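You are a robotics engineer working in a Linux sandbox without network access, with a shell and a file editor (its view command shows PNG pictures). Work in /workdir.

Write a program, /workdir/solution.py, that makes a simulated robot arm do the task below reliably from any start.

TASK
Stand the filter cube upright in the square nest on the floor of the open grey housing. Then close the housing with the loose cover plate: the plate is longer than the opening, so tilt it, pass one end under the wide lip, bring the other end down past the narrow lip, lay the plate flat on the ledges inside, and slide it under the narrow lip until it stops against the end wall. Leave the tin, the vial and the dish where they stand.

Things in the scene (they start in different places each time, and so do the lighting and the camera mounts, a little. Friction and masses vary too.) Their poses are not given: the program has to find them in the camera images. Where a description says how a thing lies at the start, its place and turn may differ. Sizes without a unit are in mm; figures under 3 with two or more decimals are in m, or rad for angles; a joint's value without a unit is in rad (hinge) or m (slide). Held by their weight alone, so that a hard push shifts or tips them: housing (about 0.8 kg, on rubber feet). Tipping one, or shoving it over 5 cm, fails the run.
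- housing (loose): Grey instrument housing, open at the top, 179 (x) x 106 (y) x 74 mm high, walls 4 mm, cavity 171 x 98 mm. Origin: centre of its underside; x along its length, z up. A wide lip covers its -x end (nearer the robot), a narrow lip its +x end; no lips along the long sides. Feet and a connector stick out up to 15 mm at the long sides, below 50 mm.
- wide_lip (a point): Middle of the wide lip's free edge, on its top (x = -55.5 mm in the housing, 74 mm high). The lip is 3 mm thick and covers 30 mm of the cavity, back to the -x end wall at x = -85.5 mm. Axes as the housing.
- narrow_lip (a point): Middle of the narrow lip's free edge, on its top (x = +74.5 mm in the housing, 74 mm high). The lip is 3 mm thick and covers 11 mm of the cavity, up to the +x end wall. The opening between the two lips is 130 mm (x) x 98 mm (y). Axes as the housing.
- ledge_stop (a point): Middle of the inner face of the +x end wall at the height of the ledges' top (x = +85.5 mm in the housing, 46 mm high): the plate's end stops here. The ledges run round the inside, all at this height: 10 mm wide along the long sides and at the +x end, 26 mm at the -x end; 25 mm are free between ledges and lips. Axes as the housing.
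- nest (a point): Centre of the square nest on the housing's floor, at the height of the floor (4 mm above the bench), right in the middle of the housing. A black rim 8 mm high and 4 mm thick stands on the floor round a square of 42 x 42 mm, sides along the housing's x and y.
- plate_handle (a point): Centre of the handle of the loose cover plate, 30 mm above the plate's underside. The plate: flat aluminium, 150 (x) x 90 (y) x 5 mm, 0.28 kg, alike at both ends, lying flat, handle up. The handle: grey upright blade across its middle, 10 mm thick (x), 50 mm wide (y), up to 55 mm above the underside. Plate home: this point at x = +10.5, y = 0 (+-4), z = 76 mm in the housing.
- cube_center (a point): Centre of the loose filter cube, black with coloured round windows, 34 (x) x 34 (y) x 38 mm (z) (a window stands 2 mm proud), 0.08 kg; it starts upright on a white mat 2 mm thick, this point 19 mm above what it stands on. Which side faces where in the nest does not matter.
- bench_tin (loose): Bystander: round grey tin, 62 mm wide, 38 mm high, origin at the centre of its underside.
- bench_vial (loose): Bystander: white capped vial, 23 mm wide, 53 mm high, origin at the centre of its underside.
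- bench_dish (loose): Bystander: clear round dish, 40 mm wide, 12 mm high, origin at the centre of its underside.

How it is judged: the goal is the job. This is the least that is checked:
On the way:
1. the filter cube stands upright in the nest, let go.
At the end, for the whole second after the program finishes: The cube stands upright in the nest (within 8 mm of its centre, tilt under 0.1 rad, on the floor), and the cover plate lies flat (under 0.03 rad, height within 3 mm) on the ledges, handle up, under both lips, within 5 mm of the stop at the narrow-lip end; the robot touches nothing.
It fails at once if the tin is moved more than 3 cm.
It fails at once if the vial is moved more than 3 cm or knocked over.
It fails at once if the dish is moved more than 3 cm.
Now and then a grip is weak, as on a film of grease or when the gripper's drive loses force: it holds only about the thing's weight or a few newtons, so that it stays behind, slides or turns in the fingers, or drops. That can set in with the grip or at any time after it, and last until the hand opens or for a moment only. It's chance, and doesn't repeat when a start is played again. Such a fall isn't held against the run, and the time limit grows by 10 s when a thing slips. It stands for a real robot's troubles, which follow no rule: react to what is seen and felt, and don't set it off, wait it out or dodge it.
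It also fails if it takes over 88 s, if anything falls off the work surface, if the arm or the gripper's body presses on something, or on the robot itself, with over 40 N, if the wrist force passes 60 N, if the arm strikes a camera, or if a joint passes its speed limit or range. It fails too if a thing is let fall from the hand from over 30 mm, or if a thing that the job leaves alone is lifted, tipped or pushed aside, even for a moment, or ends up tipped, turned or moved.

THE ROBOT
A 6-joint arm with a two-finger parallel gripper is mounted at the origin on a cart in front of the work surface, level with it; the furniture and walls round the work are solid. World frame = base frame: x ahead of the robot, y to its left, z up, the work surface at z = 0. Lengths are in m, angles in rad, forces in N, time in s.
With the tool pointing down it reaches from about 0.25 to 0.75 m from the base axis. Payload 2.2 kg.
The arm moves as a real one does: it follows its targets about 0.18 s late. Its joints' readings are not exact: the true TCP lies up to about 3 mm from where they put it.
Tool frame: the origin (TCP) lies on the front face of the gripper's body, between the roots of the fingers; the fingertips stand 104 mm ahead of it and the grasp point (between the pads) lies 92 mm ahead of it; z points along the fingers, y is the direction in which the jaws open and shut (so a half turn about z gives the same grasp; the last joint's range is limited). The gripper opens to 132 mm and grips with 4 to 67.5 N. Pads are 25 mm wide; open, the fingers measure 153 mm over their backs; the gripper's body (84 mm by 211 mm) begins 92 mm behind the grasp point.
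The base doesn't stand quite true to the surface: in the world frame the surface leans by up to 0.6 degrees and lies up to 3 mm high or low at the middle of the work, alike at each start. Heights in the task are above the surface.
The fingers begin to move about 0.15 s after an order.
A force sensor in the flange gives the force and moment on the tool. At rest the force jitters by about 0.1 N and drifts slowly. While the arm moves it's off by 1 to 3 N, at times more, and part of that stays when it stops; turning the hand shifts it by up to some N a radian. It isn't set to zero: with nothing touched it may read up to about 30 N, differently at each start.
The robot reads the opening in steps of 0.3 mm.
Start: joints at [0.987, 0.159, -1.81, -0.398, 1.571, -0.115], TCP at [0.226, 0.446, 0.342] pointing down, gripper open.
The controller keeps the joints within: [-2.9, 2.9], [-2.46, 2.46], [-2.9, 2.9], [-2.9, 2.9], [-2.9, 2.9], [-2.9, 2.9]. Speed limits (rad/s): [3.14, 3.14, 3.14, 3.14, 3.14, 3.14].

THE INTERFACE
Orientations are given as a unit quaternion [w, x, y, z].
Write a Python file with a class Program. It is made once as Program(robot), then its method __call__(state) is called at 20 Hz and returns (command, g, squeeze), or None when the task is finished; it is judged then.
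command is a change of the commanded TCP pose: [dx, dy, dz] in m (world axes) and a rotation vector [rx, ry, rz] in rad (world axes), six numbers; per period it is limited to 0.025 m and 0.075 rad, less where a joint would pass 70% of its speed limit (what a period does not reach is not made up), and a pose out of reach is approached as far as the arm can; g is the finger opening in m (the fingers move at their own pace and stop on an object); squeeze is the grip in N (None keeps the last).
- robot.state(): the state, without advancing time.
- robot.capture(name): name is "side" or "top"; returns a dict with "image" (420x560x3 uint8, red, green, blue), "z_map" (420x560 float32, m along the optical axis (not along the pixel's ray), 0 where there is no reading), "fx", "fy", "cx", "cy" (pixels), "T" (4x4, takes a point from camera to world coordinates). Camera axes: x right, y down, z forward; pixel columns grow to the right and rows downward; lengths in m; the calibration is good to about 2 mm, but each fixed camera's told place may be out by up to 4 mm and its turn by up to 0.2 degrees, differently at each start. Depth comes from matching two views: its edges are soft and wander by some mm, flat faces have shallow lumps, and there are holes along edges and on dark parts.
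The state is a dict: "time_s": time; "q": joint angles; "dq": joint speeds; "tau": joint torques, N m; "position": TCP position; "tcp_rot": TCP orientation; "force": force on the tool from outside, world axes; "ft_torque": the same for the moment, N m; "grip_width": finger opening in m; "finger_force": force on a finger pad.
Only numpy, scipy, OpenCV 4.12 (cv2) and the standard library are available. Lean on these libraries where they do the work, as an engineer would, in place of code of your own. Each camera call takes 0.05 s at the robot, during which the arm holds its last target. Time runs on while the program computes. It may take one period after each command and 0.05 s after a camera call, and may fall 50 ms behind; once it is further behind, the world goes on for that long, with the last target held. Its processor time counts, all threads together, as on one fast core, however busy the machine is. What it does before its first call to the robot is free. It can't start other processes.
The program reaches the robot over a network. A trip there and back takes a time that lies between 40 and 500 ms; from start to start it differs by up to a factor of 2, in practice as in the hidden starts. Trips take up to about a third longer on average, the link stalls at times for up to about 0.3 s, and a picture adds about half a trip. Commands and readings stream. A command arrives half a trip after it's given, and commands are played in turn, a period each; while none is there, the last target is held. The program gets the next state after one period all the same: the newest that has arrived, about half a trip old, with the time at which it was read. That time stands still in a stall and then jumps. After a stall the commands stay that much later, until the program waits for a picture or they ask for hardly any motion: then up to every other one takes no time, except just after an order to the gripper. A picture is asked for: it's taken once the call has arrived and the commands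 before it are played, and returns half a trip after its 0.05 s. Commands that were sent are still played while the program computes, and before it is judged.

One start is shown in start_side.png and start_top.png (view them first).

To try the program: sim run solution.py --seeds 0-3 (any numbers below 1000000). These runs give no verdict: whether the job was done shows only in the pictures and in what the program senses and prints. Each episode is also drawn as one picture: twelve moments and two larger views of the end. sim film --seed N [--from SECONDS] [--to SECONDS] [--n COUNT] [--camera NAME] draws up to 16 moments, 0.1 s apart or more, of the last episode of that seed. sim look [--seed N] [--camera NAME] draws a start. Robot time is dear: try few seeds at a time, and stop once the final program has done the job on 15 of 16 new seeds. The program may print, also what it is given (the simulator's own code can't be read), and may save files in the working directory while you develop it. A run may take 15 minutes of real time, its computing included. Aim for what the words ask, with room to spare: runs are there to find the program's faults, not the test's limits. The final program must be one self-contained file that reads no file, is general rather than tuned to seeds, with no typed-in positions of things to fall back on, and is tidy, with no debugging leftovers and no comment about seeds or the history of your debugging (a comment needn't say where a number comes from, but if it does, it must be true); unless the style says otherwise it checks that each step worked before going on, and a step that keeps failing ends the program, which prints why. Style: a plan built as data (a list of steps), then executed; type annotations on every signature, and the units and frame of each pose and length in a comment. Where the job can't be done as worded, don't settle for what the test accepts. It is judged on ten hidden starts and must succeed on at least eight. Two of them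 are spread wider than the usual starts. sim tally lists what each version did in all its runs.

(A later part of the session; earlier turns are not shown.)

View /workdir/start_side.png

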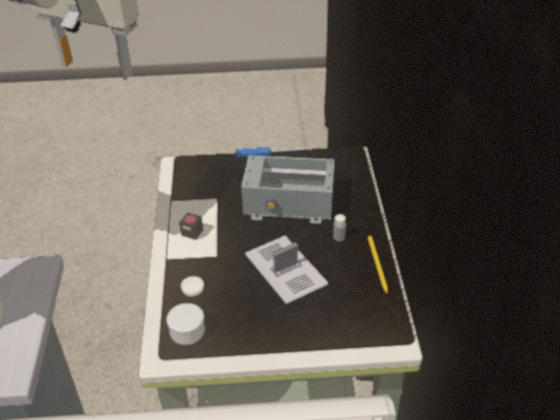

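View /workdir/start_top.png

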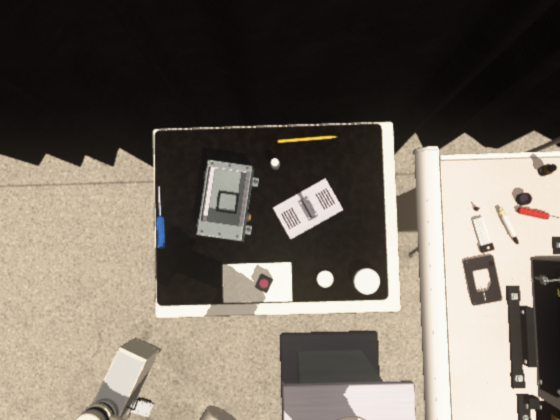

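```bash
cd /workdir; cat > exp1.py <<'E'
import numpy as np, pickle
from scipy.spatial.transform import Rotation as R
def down(yaw,tilt=0): return R.from_euler('y',tilt)*R.from_euler('z',yaw)*R.from_euler('x',np.pi)
class Program:
    def __init__(s, robot):
        s.r=robot; s.st=robot.state(); s.p=s.st['position'].copy(); s.R=R.from_quat(s.st['tcp_rot'],scalar_first=True)
        s.g=0.132; s.gen=s.run(); s.log=[]; s.shots=[]
    def __call__(s, st):
        s.st=st; s.log.append(dict(st,cp=s.p.copy(),cq=s.R.as_quat(scalar_first=True)))
        return next(s.gen,None)
    def to(s,p,r):
        c=np.r_[p-s.p,(r*s.R.inv()).as_rotvec()]; s.p=np.array(p); s.R=r
        return c,s.g,30
    def move(s,p,r,v=.3,w=1.3):
        p0=s.p;r0=s.R;d=np.array(p)-p0;a=(r*r0.inv()).as_rotvec()
        n=int(max(np.linalg.norm(d)/v,np.linalg.norm(a)/w,.3)*1.5*20)+1
        for i in range(1,n+1):
            u=i/n;u=u*u*(3-2*u); yield s.to(p0+u*d,R.from_rotvec(u*a)*r0)
    def wait(s,t):
        for i in range(int(t*20)): yield s.to(s.p,s.R)
    def shot(s):
        yield from s.wait(.7)
        s.shots.append(dict(top=s.r.capture('top'),side=s.r.capture('side'),st=s.r.state()))
    def run(s):
        yield from s.shot()
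        s.g=.07
        yield from s.move([.40,.12,.22],down(np.pi/2)); yield from s.shot()
        yield from s.move([.42,.2,.17],down(0,-.7)); yield from s.shot()
        yield from s.move([.45,.15,.19],down(0)); yield from s.shot()
        yield from s.move([.45,.15,.19],down(-np.pi/2)); yield from s.shot()
        yield from s.move([.45,.15,.19],down(-np.pi/2,-.25)); yield from s.shot()
        s.g=0.01
        yield from s.move([.45,.15,.114],down(-np.pi/2)); yield from s.shot()
        f0=s.st['force']
        for i in range(100):
            yield s.to(s.p-[0,0,.00025],s.R)
            if s.st['force'][2]-f0[2]>5: break
        yield from s.wait(1.5)
        yield from s.move([.45,.15,.2],s.R); yield from s.wait(1)
        pickle.dump((s.log,s.shots),open('data/e1.pk','wb'))
E
sim run exp1.py --seeds 0; cat > v2.py <<'E'
import pickle,numpy as np,cv2
np.set_printoptions(precision=2,suppress=True,linewidth=200)
log,sh=pickle.load(open('data/e1.pk','rb'))
for cam,sl in (('top',np.s_[140:340,160:360]),('side',np.s_[50:250,130:330])):
    A=[cv2.resize(s[cam]['image'][sl][...,::-1],None,fx=3.2,fy=3.2,interpolation=cv2.INTER_CUBIC) for s in sh[1:]]
    cv2.imwrite(f'v_{cam}_c.png',np.vstack([np.hstack(A[:3]),np.hstack(A[3:])]))
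for i,l in enumerate(log):
    if i%4==0 or len(log)-95<i<len(log)-45: print(i,round(l['time_s'],2),l['cp']*1e3,(l['position']-l['cp'])*1e3,l['force']-log[0]['force'],l['ft_torque']-log[0]['ft_torque'],round(l['grip_width']*1e3,1),l['q'][3:])
E
python3 v2.py
```

View /workdir/v_top_c.png

View /workdir/v_side_c.png

```text
seed 0: ran (24.29 s)
  peaks (forces smoothed over 0.04 s; joint_speed as a share of its limit): {'wrist_N': 45.18, 'joint_speed': 0.68}
seed 0 drawn, picture: /workdir/pics/film_7_0.png
1 run
0 0.0 [225.79 445.82 341.33] [0. 0. 0.] [0. 0. 0.] [0. 0. 0.] 132.4 [-0.4   1.57 -0.11]
4 0.11 [225.79 445.82 341.33] [-0.02 -0.   -0.02] [-0.11  0.17  0.01] [ 0.01  0.01 -0.  ] 132.4 [-0.4   1.57 -0.11]
8 0.27 [225.79 445.82 341.33] [-0.02 -0.   -0.02] [-0.05 -0.16 -0.05] [ 0.   -0.01  0.01] 132.2 [-0.4   1.57 -0.11]
12 0.52 [225.79 445.82 341.33] [-0.01 -0.   -0.03] [ 0.22 -0.16 -0.04] [0.02 0.01 0.01] 131.9 [-0.4   1.57 -0.11]
16 1.38 [227.11 443.34 340.4 ] [-1.35  2.46  0.87] [ 0.2  -0.1   0.02] [ 0.01 -0.   -0.  ] 131.9 [-0.4   1.57 -0.11]
20 1.58 [236.89 425.06 333.6 ] [-11.11  20.76   7.72] [0.23 0.15 0.08] [ 0.    0.   -0.01] 131.9 [-0.4   1.57 -0.11]
24 1.79 [254.27 392.54 321.49] [-26.76  49.99  17.74] [-1.09  1.3  -0.33] [ 0.06  0.03 -0.  ] 96.7 [-0.4   1.57 -0.13]
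28 2.0 [277.02 350.01 305.65] [-38.97  72.93  26.83] [-0.69  0.67  0.45] [0.07 0.04 0.01] 70.5 [-0.44  1.57 -0.2 ]
32 2.19 [302.86 301.67 287.65] [-47.88  90.14  33.28] [-1.8   0.9  -0.12] [ 0.06  0.03 -0.01] 70.0 [-0.49  1.57 -0.31]
36 2.4 [329.55 251.75 269.06] [-50.71  95.99  35.51] [-1.14  0.6  -0.93] [0.06 0.03 0.  ] 70.0 [-0.55  1.57 -0.48]
40 2.6 [354.83 204.47 251.46] [-50.06  95.23  35.3 ] [-2.14 -0.63 -0.16] [ 0.06  0.03 -0.01] 70.0 [-0.63  1.57 -0.68]
44 2.79 [376.45 164.05 236.4 ] [-46.4   88.18  34.97] [-1.26  0.91 -0.89] [ 0.07  0.05 -0.01] 70.0 [-0.71  1.57 -0.87]
48 2.99 [392.14 134.69 225.47] [-37.03  70.76  29.87] [-2.38 -1.6   0.17] [0.06 0.05 0.01] 70.0 [-0.78  1.57 -1.07]
52 3.19 [399.66 120.63 220.24] [-23.24  44.8   20.22] [-2.48 -0.93  0.39] [0.05 0.04 0.01] 70.0 [-0.85  1.57 -1.23]
56 3.4 [400. 120. 220.] [-7.82 15.49  9.31] [-3.17 -0.72  0.41] [0.05 0.05 0.01] 70.0 [-0.9   1.57 -1.36]
60 3.6 [400. 120. 220.] [-0.98  2.41  3.79] [-3.12  0.03 -0.85] [0.07 0.05 0.01] 70.0 [-0.92  1.57 -1.41]
64 3.8 [400. 120. 220.] [-0.01  0.58  1.76] [-2.73  0.09 -0.06] [0.1  0.05 0.  ] 70.0 [-0.92  1.57 -1.42]
68 4.67 [400.04 120.16 219.9 ] [0.1  0.06 0.98] [-2.88  0.45 -0.19] [ 0.11  0.06 -0.  ] 70.0 [-0.92  1.57 -1.42]
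72 4.88 [400.9  123.61 217.75] [-0.77 -3.39  3.13] [-2.82  0.2   0.03] [0.1  0.06 0.01] 70.0 [-0.92  1.57 -1.42]
76 5.07 [402.7  130.81 213.24] [-2.18 -9.71  7.35] [-2.58 -0.66 -0.58] [0.06 0.07 0.01] 70.0 [-0.94  1.58 -1.4 ]
80 5.27 [405.19 140.74 207.04] [ -3.31 -15.93  10.99] [-1.52 -1.36  0.38] [0.01 0.12 0.02] 70.0 [-1.01  1.6  -1.32]
84 5.47 [408.09 152.35 199.78] [ -3.45 -22.27  13.79] [-1.71 -0.61  0.77] [-0.15  0.21  0.02] 70.0 [-1.16  1.63 -1.17]
88 5.67 [411.15 164.61 192.12] [ -3.4  -25.49  15.21] [ 0.43 -0.17  1.84] [-0.22  0.38  0.05] 70.0 [-1.39  1.65 -0.96]
92 5.84 [414.12 176.47 184.7 ] [ -3.91 -27.97  16.89] [ 1.29 -1.44  0.69] [-0.3   0.55  0.1 ] 70.0 [-1.61  1.66 -0.76]
96 6.07 [416.73 186.92 178.18] [ -3.   -25.03  14.84] [ 1.49 -0.11  2.64] [-0.37  0.79  0.15] 70.0 [-1.92  1.62 -0.46]
100 6.26 [418.73 194.9  173.19] [ -4.09 -22.42  11.35] [ 0.63 -2.78  2.72] [-0.39  1.03  0.18] 70.0 [-2.14  1.55 -0.21]
104 6.47 [419.85 199.39 170.38] [ -3.29 -16.45   6.82] [ 1.74 -3.22  3.  ] [-0.33  1.18  0.24] 70.0 [-2.3   1.46  0.03]
108 6.65 [420. 200. 170.] [-1.72 -9.72  2.61] [ 3.62 -3.6   2.92] [-0.3   1.3   0.26] 70.0 [-2.37  1.38  0.19]
112 6.87 [420. 200. 170.] [-0.66 -4.8  -0.38] [ 2.89 -3.69  3.74] [-0.28  1.39  0.29] 70.0 [-2.4   1.33  0.3 ]
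116 7.05 [420. 200. 170.] [ 0.02 -2.17  0.24] [ 3.1  -4.51  3.66] [-0.27  1.39  0.29] 70.0 [-2.41  1.31  0.32]
120 7.25 [420. 200. 170.] [ 0.05 -0.45  0.78] [ 3.07 -3.88  2.99] [-0.28  1.4   0.29] 70.0 [-2.41  1.31  0.32]
124 8.1 [424.2 193.  172.8] [-4.09  7.25 -1.92] [ 3.72 -3.74  3.44] [-0.27  1.39  0.29] 70.0 [-2.41  1.31  0.32]
128 8.33 [433.68 177.2  179.12] [-13.51  23.96 -10.54] [ 3.1  -5.03  3.61] [-0.24  1.42  0.3 ] 70.0 [-2.38  1.32  0.32]
132 8.5 [443.74 160.43 185.83] [-18.85  36.81 -15.6 ] [ 3.78 -2.72  3.3 ] [-0.2   1.19  0.3 ] 70.0 [-2.21  1.36  0.31]
136 8.72 [449.7 150.5 189.8] [-16.72  31.48 -14.92] [ 5.39 -3.29  3.16] [-0.21  0.8   0.2 ] 70.0 [-1.79  1.45  0.29]
140 8.91 [450. 150. 190.] [ -8.59  19.13 -10.01] [ 4.37 -4.51  1.25] [-0.19  0.47  0.14] 70.0 [-1.41  1.51  0.25]
144 9.12 [450. 150. 190.] [-2.07  8.79 -3.43] [ 5.04 -3.79  1.18] [-0.21  0.17  0.08] 70.0 [-1.12  1.55  0.22]
148 9.33 [450. 150. 190.] [-2.45  6.24 -3.24] [ 4.72 -3.43 -0.04] [-0.18  0.17  0.08] 70.0 [-1.07  1.56  0.21]
152 10.22 [450. 150. 190.] [-1.25  3.39 -0.7 ] [ 4.14 -3.99  0.09] [-0.21  0.16  0.09] 70.0 [-1.06  1.56  0.21]
156 10.41 [450. 150. 190.] [-1.25  3.39 -0.71] [ 4.04 -3.92  0.09] [-0.2   0.16  0.08] 70.0 [-1.06  1.56  0.21]
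160 10.62 [450. 150. 190.] [-1.24  3.43 -0.72] [ 4.45 -4.17  0.25] [-0.2   0.17  0.09] 70.0 [-1.06  1.56  0.23]
164 10.82 [450. 150. 190.] [-1.11  3.1  -0.72] [ 3.98 -5.1   0.04] [-0.2   0.19  0.09] 70.0 [-1.06  1.56  0.32]
168 11.02 [450. 150. 190.] [-0.78  2.09 -0.73] [ 4.87 -5.52  0.37] [-0.21  0.22  0.11] 70.0 [-1.06  1.55  0.48]
172 11.21 [450. 150. 190.] [-0.4   0.91 -0.76] [ 3.78 -5.   -0.71] [-0.19  0.24  0.14] 70.0 [-1.05  1.54  0.69]
176 11.42 [450. 150. 190.] [-0.01 -0.17 -0.75] [ 3.85 -8.89 -1.27] [-0.19  0.28  0.16] 70.0 [-1.03  1.54  0.94]
180 11.61 [450. 150. 190.] [-0.01 -0.19 -0.76] [ 2.57 -9.1   0.38] [-0.16  0.32  0.18] 70.0 [-1.01  1.53  1.18]
184 11.79 [450. 150. 190.] [-0.02 -0.18 -0.76] [ 2.31 -9.86  0.02] [-0.13  0.33  0.19] 70.0 [-0.99  1.53  1.39]
188 12.01 [450. 150. 190.] [ 0.   -0.16 -0.72] [  1.52 -10.93  -0.72] [-0.12  0.35  0.2 ] 70.0 [-0.98  1.53  1.6 ]
192 12.21 [450. 150. 190.] [-0.   -0.16 -0.7 ] [  0.8  -10.95   0.58] [-0.09  0.37  0.21] 70.0 [-0.96  1.53  1.73]
196 12.42 [450. 150. 190.] [-0.24  0.51 -0.71] [ -0.01 -10.2   -0.05] [-0.08  0.38  0.21] 70.0 [-0.96  1.53  1.79]
200 12.62 [450. 150. 190.] [-0.95  2.5  -0.73] [  0.79 -10.65   0.48] [-0.08  0.36  0.21] 70.0 [-0.96  1.53  1.79]
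204 13.5 [450. 150. 190.] [-1.31  3.52 -0.71] [  0.93 -10.92   0.19] [-0.09  0.37  0.21] 70.0 [-0.96  1.53  1.79]
208 13.7 [450. 150. 190.] [-1.29  3.51 -0.7 ] [  0.91 -10.59   0.18] [-0.06  0.36  0.2 ] 70.0 [-0.96  1.53  1.79]
212 13.91 [450. 150. 190.] [2.39 4.17 5.54] [ -0.17 -11.38   0.9 ] [-0.1   0.5   0.21] 70.0 [-1.05  1.51  1.8 ]
216 14.1 [450. 150. 190.] [2.12 4.23 5.07] [ -0.44 -10.22   1.83] [-0.1   0.74  0.22] 70.0 [-1.27  1.49  1.8 ]
220 14.3 [450. 150. 190.] [1.1  4.19 3.73] [ -0.   -10.42   0.58] [-0.11  0.91  0.23] 70.0 [-1.41  1.47  1.81]
224 14.51 [450. 150. 190.] [0.01 3.78 1.88] [  0.42 -10.54   1.34] [-0.1   0.88  0.22] 70.0 [-1.43  1.47  1.81]
228 15.38 [450.  150.  182.1] [-1.26  3.43  7.2 ] [  0.6  -10.77   0.74] [-0.1   0.87  0.22] 70.0 [-1.44  1.47  1.81]
232 15.57 [450.   150.   140.75] [-1.27  3.44 48.5 ] [  0.69 -10.81   0.98] [-0.1   0.87  0.24] 70.0 [-1.44  1.47  1.81]
236 15.77 [450. 150. 114.] [-3.83  4.4  60.97] [  0.81 -11.17   1.58] [-0.12  0.8   0.22] 41.7 [-1.41  1.48  1.81]
240 15.96 [450. 150. 114.] [-4.18  6.47 24.64] [  1.13 -10.09  -0.57] [-0.08  0.55  0.22] 10.9 [-1.31  1.51  1.8 ]
244 16.17 [450. 150. 114.] [-4.06  5.97  0.7 ] [  0.48 -11.02  -0.19] [-0.07  0.4   0.2 ] 9.9 [-1.25  1.52  1.8 ]
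248 16.37 [450. 150. 114.] [-2.15  4.47 -0.45] [  0.22 -11.11   0.7 ] [-0.08  0.38  0.21] 9.9 [-1.24  1.53  1.8 ]
252 17.23 [450.  150.  113.5] [-1.24  3.4  -0.16] [  0.2  -10.75   0.55] [-0.08  0.38  0.22] 9.9 [-1.24  1.53  1.79]
256 17.43 [450.  150.  112.5] [-1.25  3.41  0.78] [  0.32 -10.61   0.07] [-0.07  0.38  0.22] 9.9 [-1.24  1.53  1.79]
260 17.63 [450.  150.  111.5] [-1.56  3.33  0.72] [  0.32 -10.3   -0.32] [-0.08  0.38  0.21] 9.9 [-1.24  1.53  1.79]
264 17.83 [450.  150.  110.5] [-1.73  3.3   0.55] [  0.11 -10.24   0.28] [-0.07  0.38  0.21] 9.9 [-1.24  1.53  1.79]
268 18.02 [450.  150.  109.5] [-1.21  3.39  1.16] [ -0.06 -10.48   0.15] [-0.08  0.37  0.2 ] 9.9 [-1.25  1.53  1.79]
270 18.12 [450. 150. 109.] [-1.05  3.44  1.25] [  0.4  -10.46   0.5 ] [-0.09  0.37  0.22] 9.9 [-1.25  1.53  1.79]
271 18.18 [450.   150.   108.75] [-0.98  3.45  1.26] [  0.43 -10.88   0.18] [-0.09  0.38  0.21] 9.9 [-1.25  1.53  1.79]
272 18.23 [450.  150.  108.5] [-0.93  3.48  1.34] [  0.23 -11.14   0.36] [-0.09  0.38  0.2 ] 9.9 [-1.25  1.53  1.79]
273 18.27 [450.   150.   108.25] [-0.88  3.5   1.4 ] [  0.21 -10.72   0.32] [-0.09  0.38  0.21] 9.9 [-1.25  1.53  1.79]
274 18.33 [450. 150. 108.] [-0.83  3.49  1.4 ] [  0.61 -11.08   0.53] [-0.08  0.38  0.2 ] 9.9 [-1.25  1.53  1.79]
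275 18.38 [450.   150.   107.75] [-0.79  3.49  1.48] [  0.31 -10.63   0.74] [-0.1   0.38  0.21] 9.9 [-1.25  1.53  1.79]
276 18.38 [450.  150.  107.5] [-0.79  3.49  1.73] [  0.31 -10.63   0.74] [-0.1   0.38  0.21] 9.9 [-1.25  1.53  1.79]
277 18.48 [450.   150.   107.25] [-0.72  3.54  1.53] [  0.57 -10.95   0.5 ] [-0.1   0.37  0.21] 9.9 [-1.25  1.53  1.79]
278 18.52 [450. 150. 107.] [-0.7   3.51  1.54] [  0.35 -11.02   0.85] [-0.09  0.37  0.22] 9.9 [-1.26  1.53  1.79]
279 18.58 [450.   150.   106.75] [-0.67  3.54  1.53] [  0.38 -10.92   0.83] [-0.1   0.38  0.21] 9.9 [-1.26  1.53  1.79]
280 18.63 [450.  150.  106.5] [-0.66  3.55  1.51] [  0.47 -10.83   0.13] [-0.09  0.38  0.21] 9.9 [-1.26  1.53  1.79]
281 18.68 [450.   150.   106.25] [-0.61  3.55  1.61] [  0.16 -10.64   0.61] [-0.08  0.38  0.2 ] 9.9 [-1.26  1.53  1.79]
282 18.73 [450. 150. 106.] [-0.59  3.55  1.71] [  0.22 -10.63   0.54] [-0.09  0.39  0.22] 9.9 [-1.26  1.53  1.79]
283 18.77 [450.   150.   105.75] [-0.57  3.55  1.82] [  0.08 -10.84   0.54] [-0.09  0.38  0.22] 9.9 [-1.26  1.53  1.79]
284 18.82 [450.  150.  105.5] [-0.55  3.58  1.84] [  0.38 -10.61   0.47] [-0.09  0.38  0.21] 9.9 [-1.26  1.53  1.79]
285 18.88 [450.   150.   105.25] [-0.53  3.57  1.85] [  0.26 -10.75   0.4 ] [-0.09  0.37  0.21] 9.9 [-1.26  1.53  1.79]
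286 18.91 [450. 150. 105.] [-0.49  3.57  1.95] [  0.72 -10.94   0.49] [-0.1   0.37  0.21] 9.9 [-1.26  1.53  1.79]
287 18.96 [450.   150.   104.75] [-0.48  3.57  1.98] [  0.52 -10.95   0.64] [-0.1   0.37  0.2 ] 9.9 [-1.26  1.53  1.79]
288 19.02 [450.  150.  104.5] [-0.47  3.6   1.93] [  0.52 -11.26   0.36] [-0.1   0.38  0.21] 9.9 [-1.26  1.53  1.79]
289 19.07 [450.   150.   104.25] [-0.43  3.59  1.95] [  0.33 -11.03   0.38] [-0.09  0.36  0.21] 9.9 [-1.26  1.53  1.79]
290 19.13 [450. 150. 104.] [-0.4   3.57  1.88] [  0.66 -11.02   0.58] [-0.09  0.38  0.21] 9.9 [-1.27  1.53  1.79]
291 19.18 [450.   150.   103.75] [-0.42  3.59  1.92] [  0.75 -10.47   0.79] [-0.08  0.35  0.21] 9.9 [-1.27  1.53  1.79]
292 19.22 [450.  150.  103.5] [-0.62  3.56  1.87] [  0.4  -10.45   0.88] [-0.09  0.36  0.22] 9.9 [-1.27  1.53  1.79]
293 19.28 [450.   150.   103.25] [-0.98  3.48  1.54] [  0.06 -10.71   0.35] [-0.09  0.38  0.2 ] 9.9 [-1.27  1.53  1.79]
294 19.33 [450. 150. 103.] [-1.09  3.43  1.49] [  0.07 -10.82  -0.18] [-0.1   0.38  0.21] 9.9 [-1.27  1.53  1.79]
295 19.35 [450.   150.   102.75] [-1.15  3.43  1.6 ] [  0.37 -10.87   0.07] [-0.09  0.37  0.22] 9.9 [-1.27  1.53  1.79]
296 19.4 [450.  150.  102.5] [-1.16  3.43  1.59] [  0.2  -11.16   0.1 ] [-0.09  0.38  0.19] 9.9 [-1.27  1.53  1.79]
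297 19.45 [450.   150.   102.25] [-1.18  3.42  1.59] [  0.15 -10.63   0.57] [-0.1   0.38  0.21] 9.9 [-1.27  1.53  1.79]
298 19.49 [450. 150. 102.] [-1.17  3.44  1.65] [  0.76 -11.02   0.43] [-0.09  0.38  0.22] 9.9 [-1.27  1.53  1.79]
299 19.57 [450.   150.   101.75] [-1.2   3.43  1.46] [  0.86 -10.59   0.52] [-0.09  0.36  0.2 ] 9.9 [-1.27  1.53  1.79]
300 19.63 [450.  150.  101.5] [-1.2   3.43  1.4 ] [  0.76 -10.2    0.63] [-0.08  0.36  0.21] 9.9 [-1.27  1.53  1.79]
301 19.68 [450.   150.   101.25] [-1.22  3.4   1.44] [  0.54 -10.62   0.39] [-0.08  0.37  0.21] 9.9 [-1.28  1.53  1.79]
302 19.72 [450. 150. 101.] [-1.21  3.42  1.53] [ -0.72 -10.89   3.64] [-0.14  0.68  0.2 ] 9.9 [-1.28  1.53  1.79]
303 19.78 [450.   150.   100.75] [-1.21  3.43  1.67] [ -4.11 -11.78  10.52] [-0.42  1.67  0.24] 10.1 [-1.28  1.53  1.79]
304 19.82 [450.   150.   100.75] [-1.21  3.41  1.64] [ -6.22 -12.42  13.12] [-0.53  2.06  0.22] 10.1 [-1.28  1.53  1.79]
305 19.88 [450.   150.   100.75] [-1.24  3.41  1.59] [ -8.47 -13.16  17.01] [-0.67  2.63  0.22] 10.1 [-1.28  1.53  1.79]
306 19.92 [450.   150.   100.75] [-1.25  3.42  1.55] [ -9.96 -13.64  20.42] [-0.84  3.1   0.21] 10.1 [-1.28  1.53  1.79]
307 19.97 [450.   150.   100.75] [-1.25  3.38  1.53] [-12.05 -14.38  24.72] [-0.97  3.68  0.21] 10.1 [-1.28  1.53  1.79]
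308 20.02 [450.   150.   100.75] [-1.26  3.38  1.51] [-14.53 -14.64  28.45] [-1.15  4.26  0.2 ] 10.1 [-1.28  1.53  1.79]
309 20.06 [450.   150.   100.75] [-1.29  3.42  1.48] [-16.13 -15.36  31.92] [-1.25  4.73  0.19] 10.1 [-1.28  1.53  1.79]
310 20.13 [450.   150.   100.75] [-1.32  3.37  1.44] [-19.48 -15.94  37.56] [-1.46  5.5   0.19] 10.1 [-1.28  1.53  1.79]
311 20.18 [450.   150.   100.75] [-1.35  3.39  1.43] [-20.11 -16.12  38.75] [-1.52  5.69  0.19] 10.1 [-1.28  1.53  1.79]
312 20.23 [450.   150.   100.75] [-1.32  3.39  1.46] [-20.6  -16.16  39.25] [-1.55  5.78  0.18] 10.1 [-1.28  1.53  1.79]
313 20.24 [450.   150.   100.75] [-1.32  3.39  1.45] [-20.62 -16.23  39.67] [-1.54  5.81  0.18] 10.1 [-1.28  1.53  1.79]
314 20.32 [450.   150.   100.75] [-1.33  3.38  1.45] [-20.67 -16.26  39.82] [-1.57  5.85  0.18] 10.1 [-1.28  1.53  1.79]
315 20.36 [450.   150.   100.75] [-1.34  3.38  1.44] [-20.94 -16.08  39.94] [-1.58  5.88  0.18] 10.1 [-1.28  1.53  1.79]
316 20.43 [450.   150.   100.75] [-1.34  3.4   1.44] [-20.93 -16.61  39.61] [-1.58  5.87  0.18] 10.1 [-1.28  1.53  1.79]
317 20.48 [450.   150.   100.75] [-1.37  3.39  1.42] [-20.81 -16.38  40.06] [-1.57  5.88  0.17] 10.1 [-1.28  1.53  1.79]
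318 20.52 [450.   150.   100.75] [-1.35  3.38  1.43] [-21.02 -16.43  40.06] [-1.57  5.89  0.17] 10.1 [-1.28  1.53  1.79]
320 20.62 [450.   150.   100.75] [-1.33  3.38  1.46] [-21.   -16.13  39.93] [-1.59  5.89  0.18] 10.1 [-1.28  1.53  1.79]
324 20.82 [450.   150.   100.75] [-1.38  3.4   1.43] [-20.77 -16.37  40.03] [-1.58  5.9   0.18] 10.1 [-1.28  1.53  1.79]
328 21.02 [450.   150.   100.75] [-1.33  3.38  1.45] [-20.98 -16.21  39.97] [-1.58  5.89  0.17] 10.1 [-1.28  1.53  1.79]
332 21.21 [450.   150.   100.75] [-1.34  3.39  1.45] [-21.07 -16.43  39.81] [-1.57  5.91  0.17] 10.1 [-1.28  1.53  1.79]
336 21.43 [450.   150.   122.19] [ -1.34   3.38 -19.99] [-20.99 -16.55  39.82] [-1.58  5.9   0.19] 10.1 [-1.28  1.53  1.79]
340 21.62 [450.   150.   178.56] [ -1.35   3.38 -76.32] [-18.31 -15.66  35.15] [-1.41  5.21  0.19] 10.1 [-1.28  1.53  1.79]
344 21.82 [450. 150. 200.] [ -5.58   2.41 -81.05] [  1.5  -10.35  -1.75] [-0.09  0.39  0.21] 9.9 [-1.19  1.53  1.79]
348 22.02 [450. 150. 200.] [ -3.16   2.97 -29.77] [  0.68 -10.13   0.74] [-0.1   0.34  0.2 ] 9.9 [-1.02  1.53  1.79]
352 22.15 [450. 150. 200.] [ -2.57   3.1  -10.1 ] [  0.48 -10.49   0.5 ] [-0.08  0.36  0.21] 9.9 [-0.95  1.53  1.79]
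356 22.43 [450. 150. 200.] [-2.17  3.21 -3.36] [  0.64 -10.1    0.14] [-0.07  0.37  0.21] 9.9 [-0.92  1.53  1.79]
360 22.62 [450. 150. 200.] [-1.6   3.33 -1.67] [  0.08 -10.85   0.05] [-0.09  0.38  0.21] 9.9 [-0.92  1.53  1.79]
```

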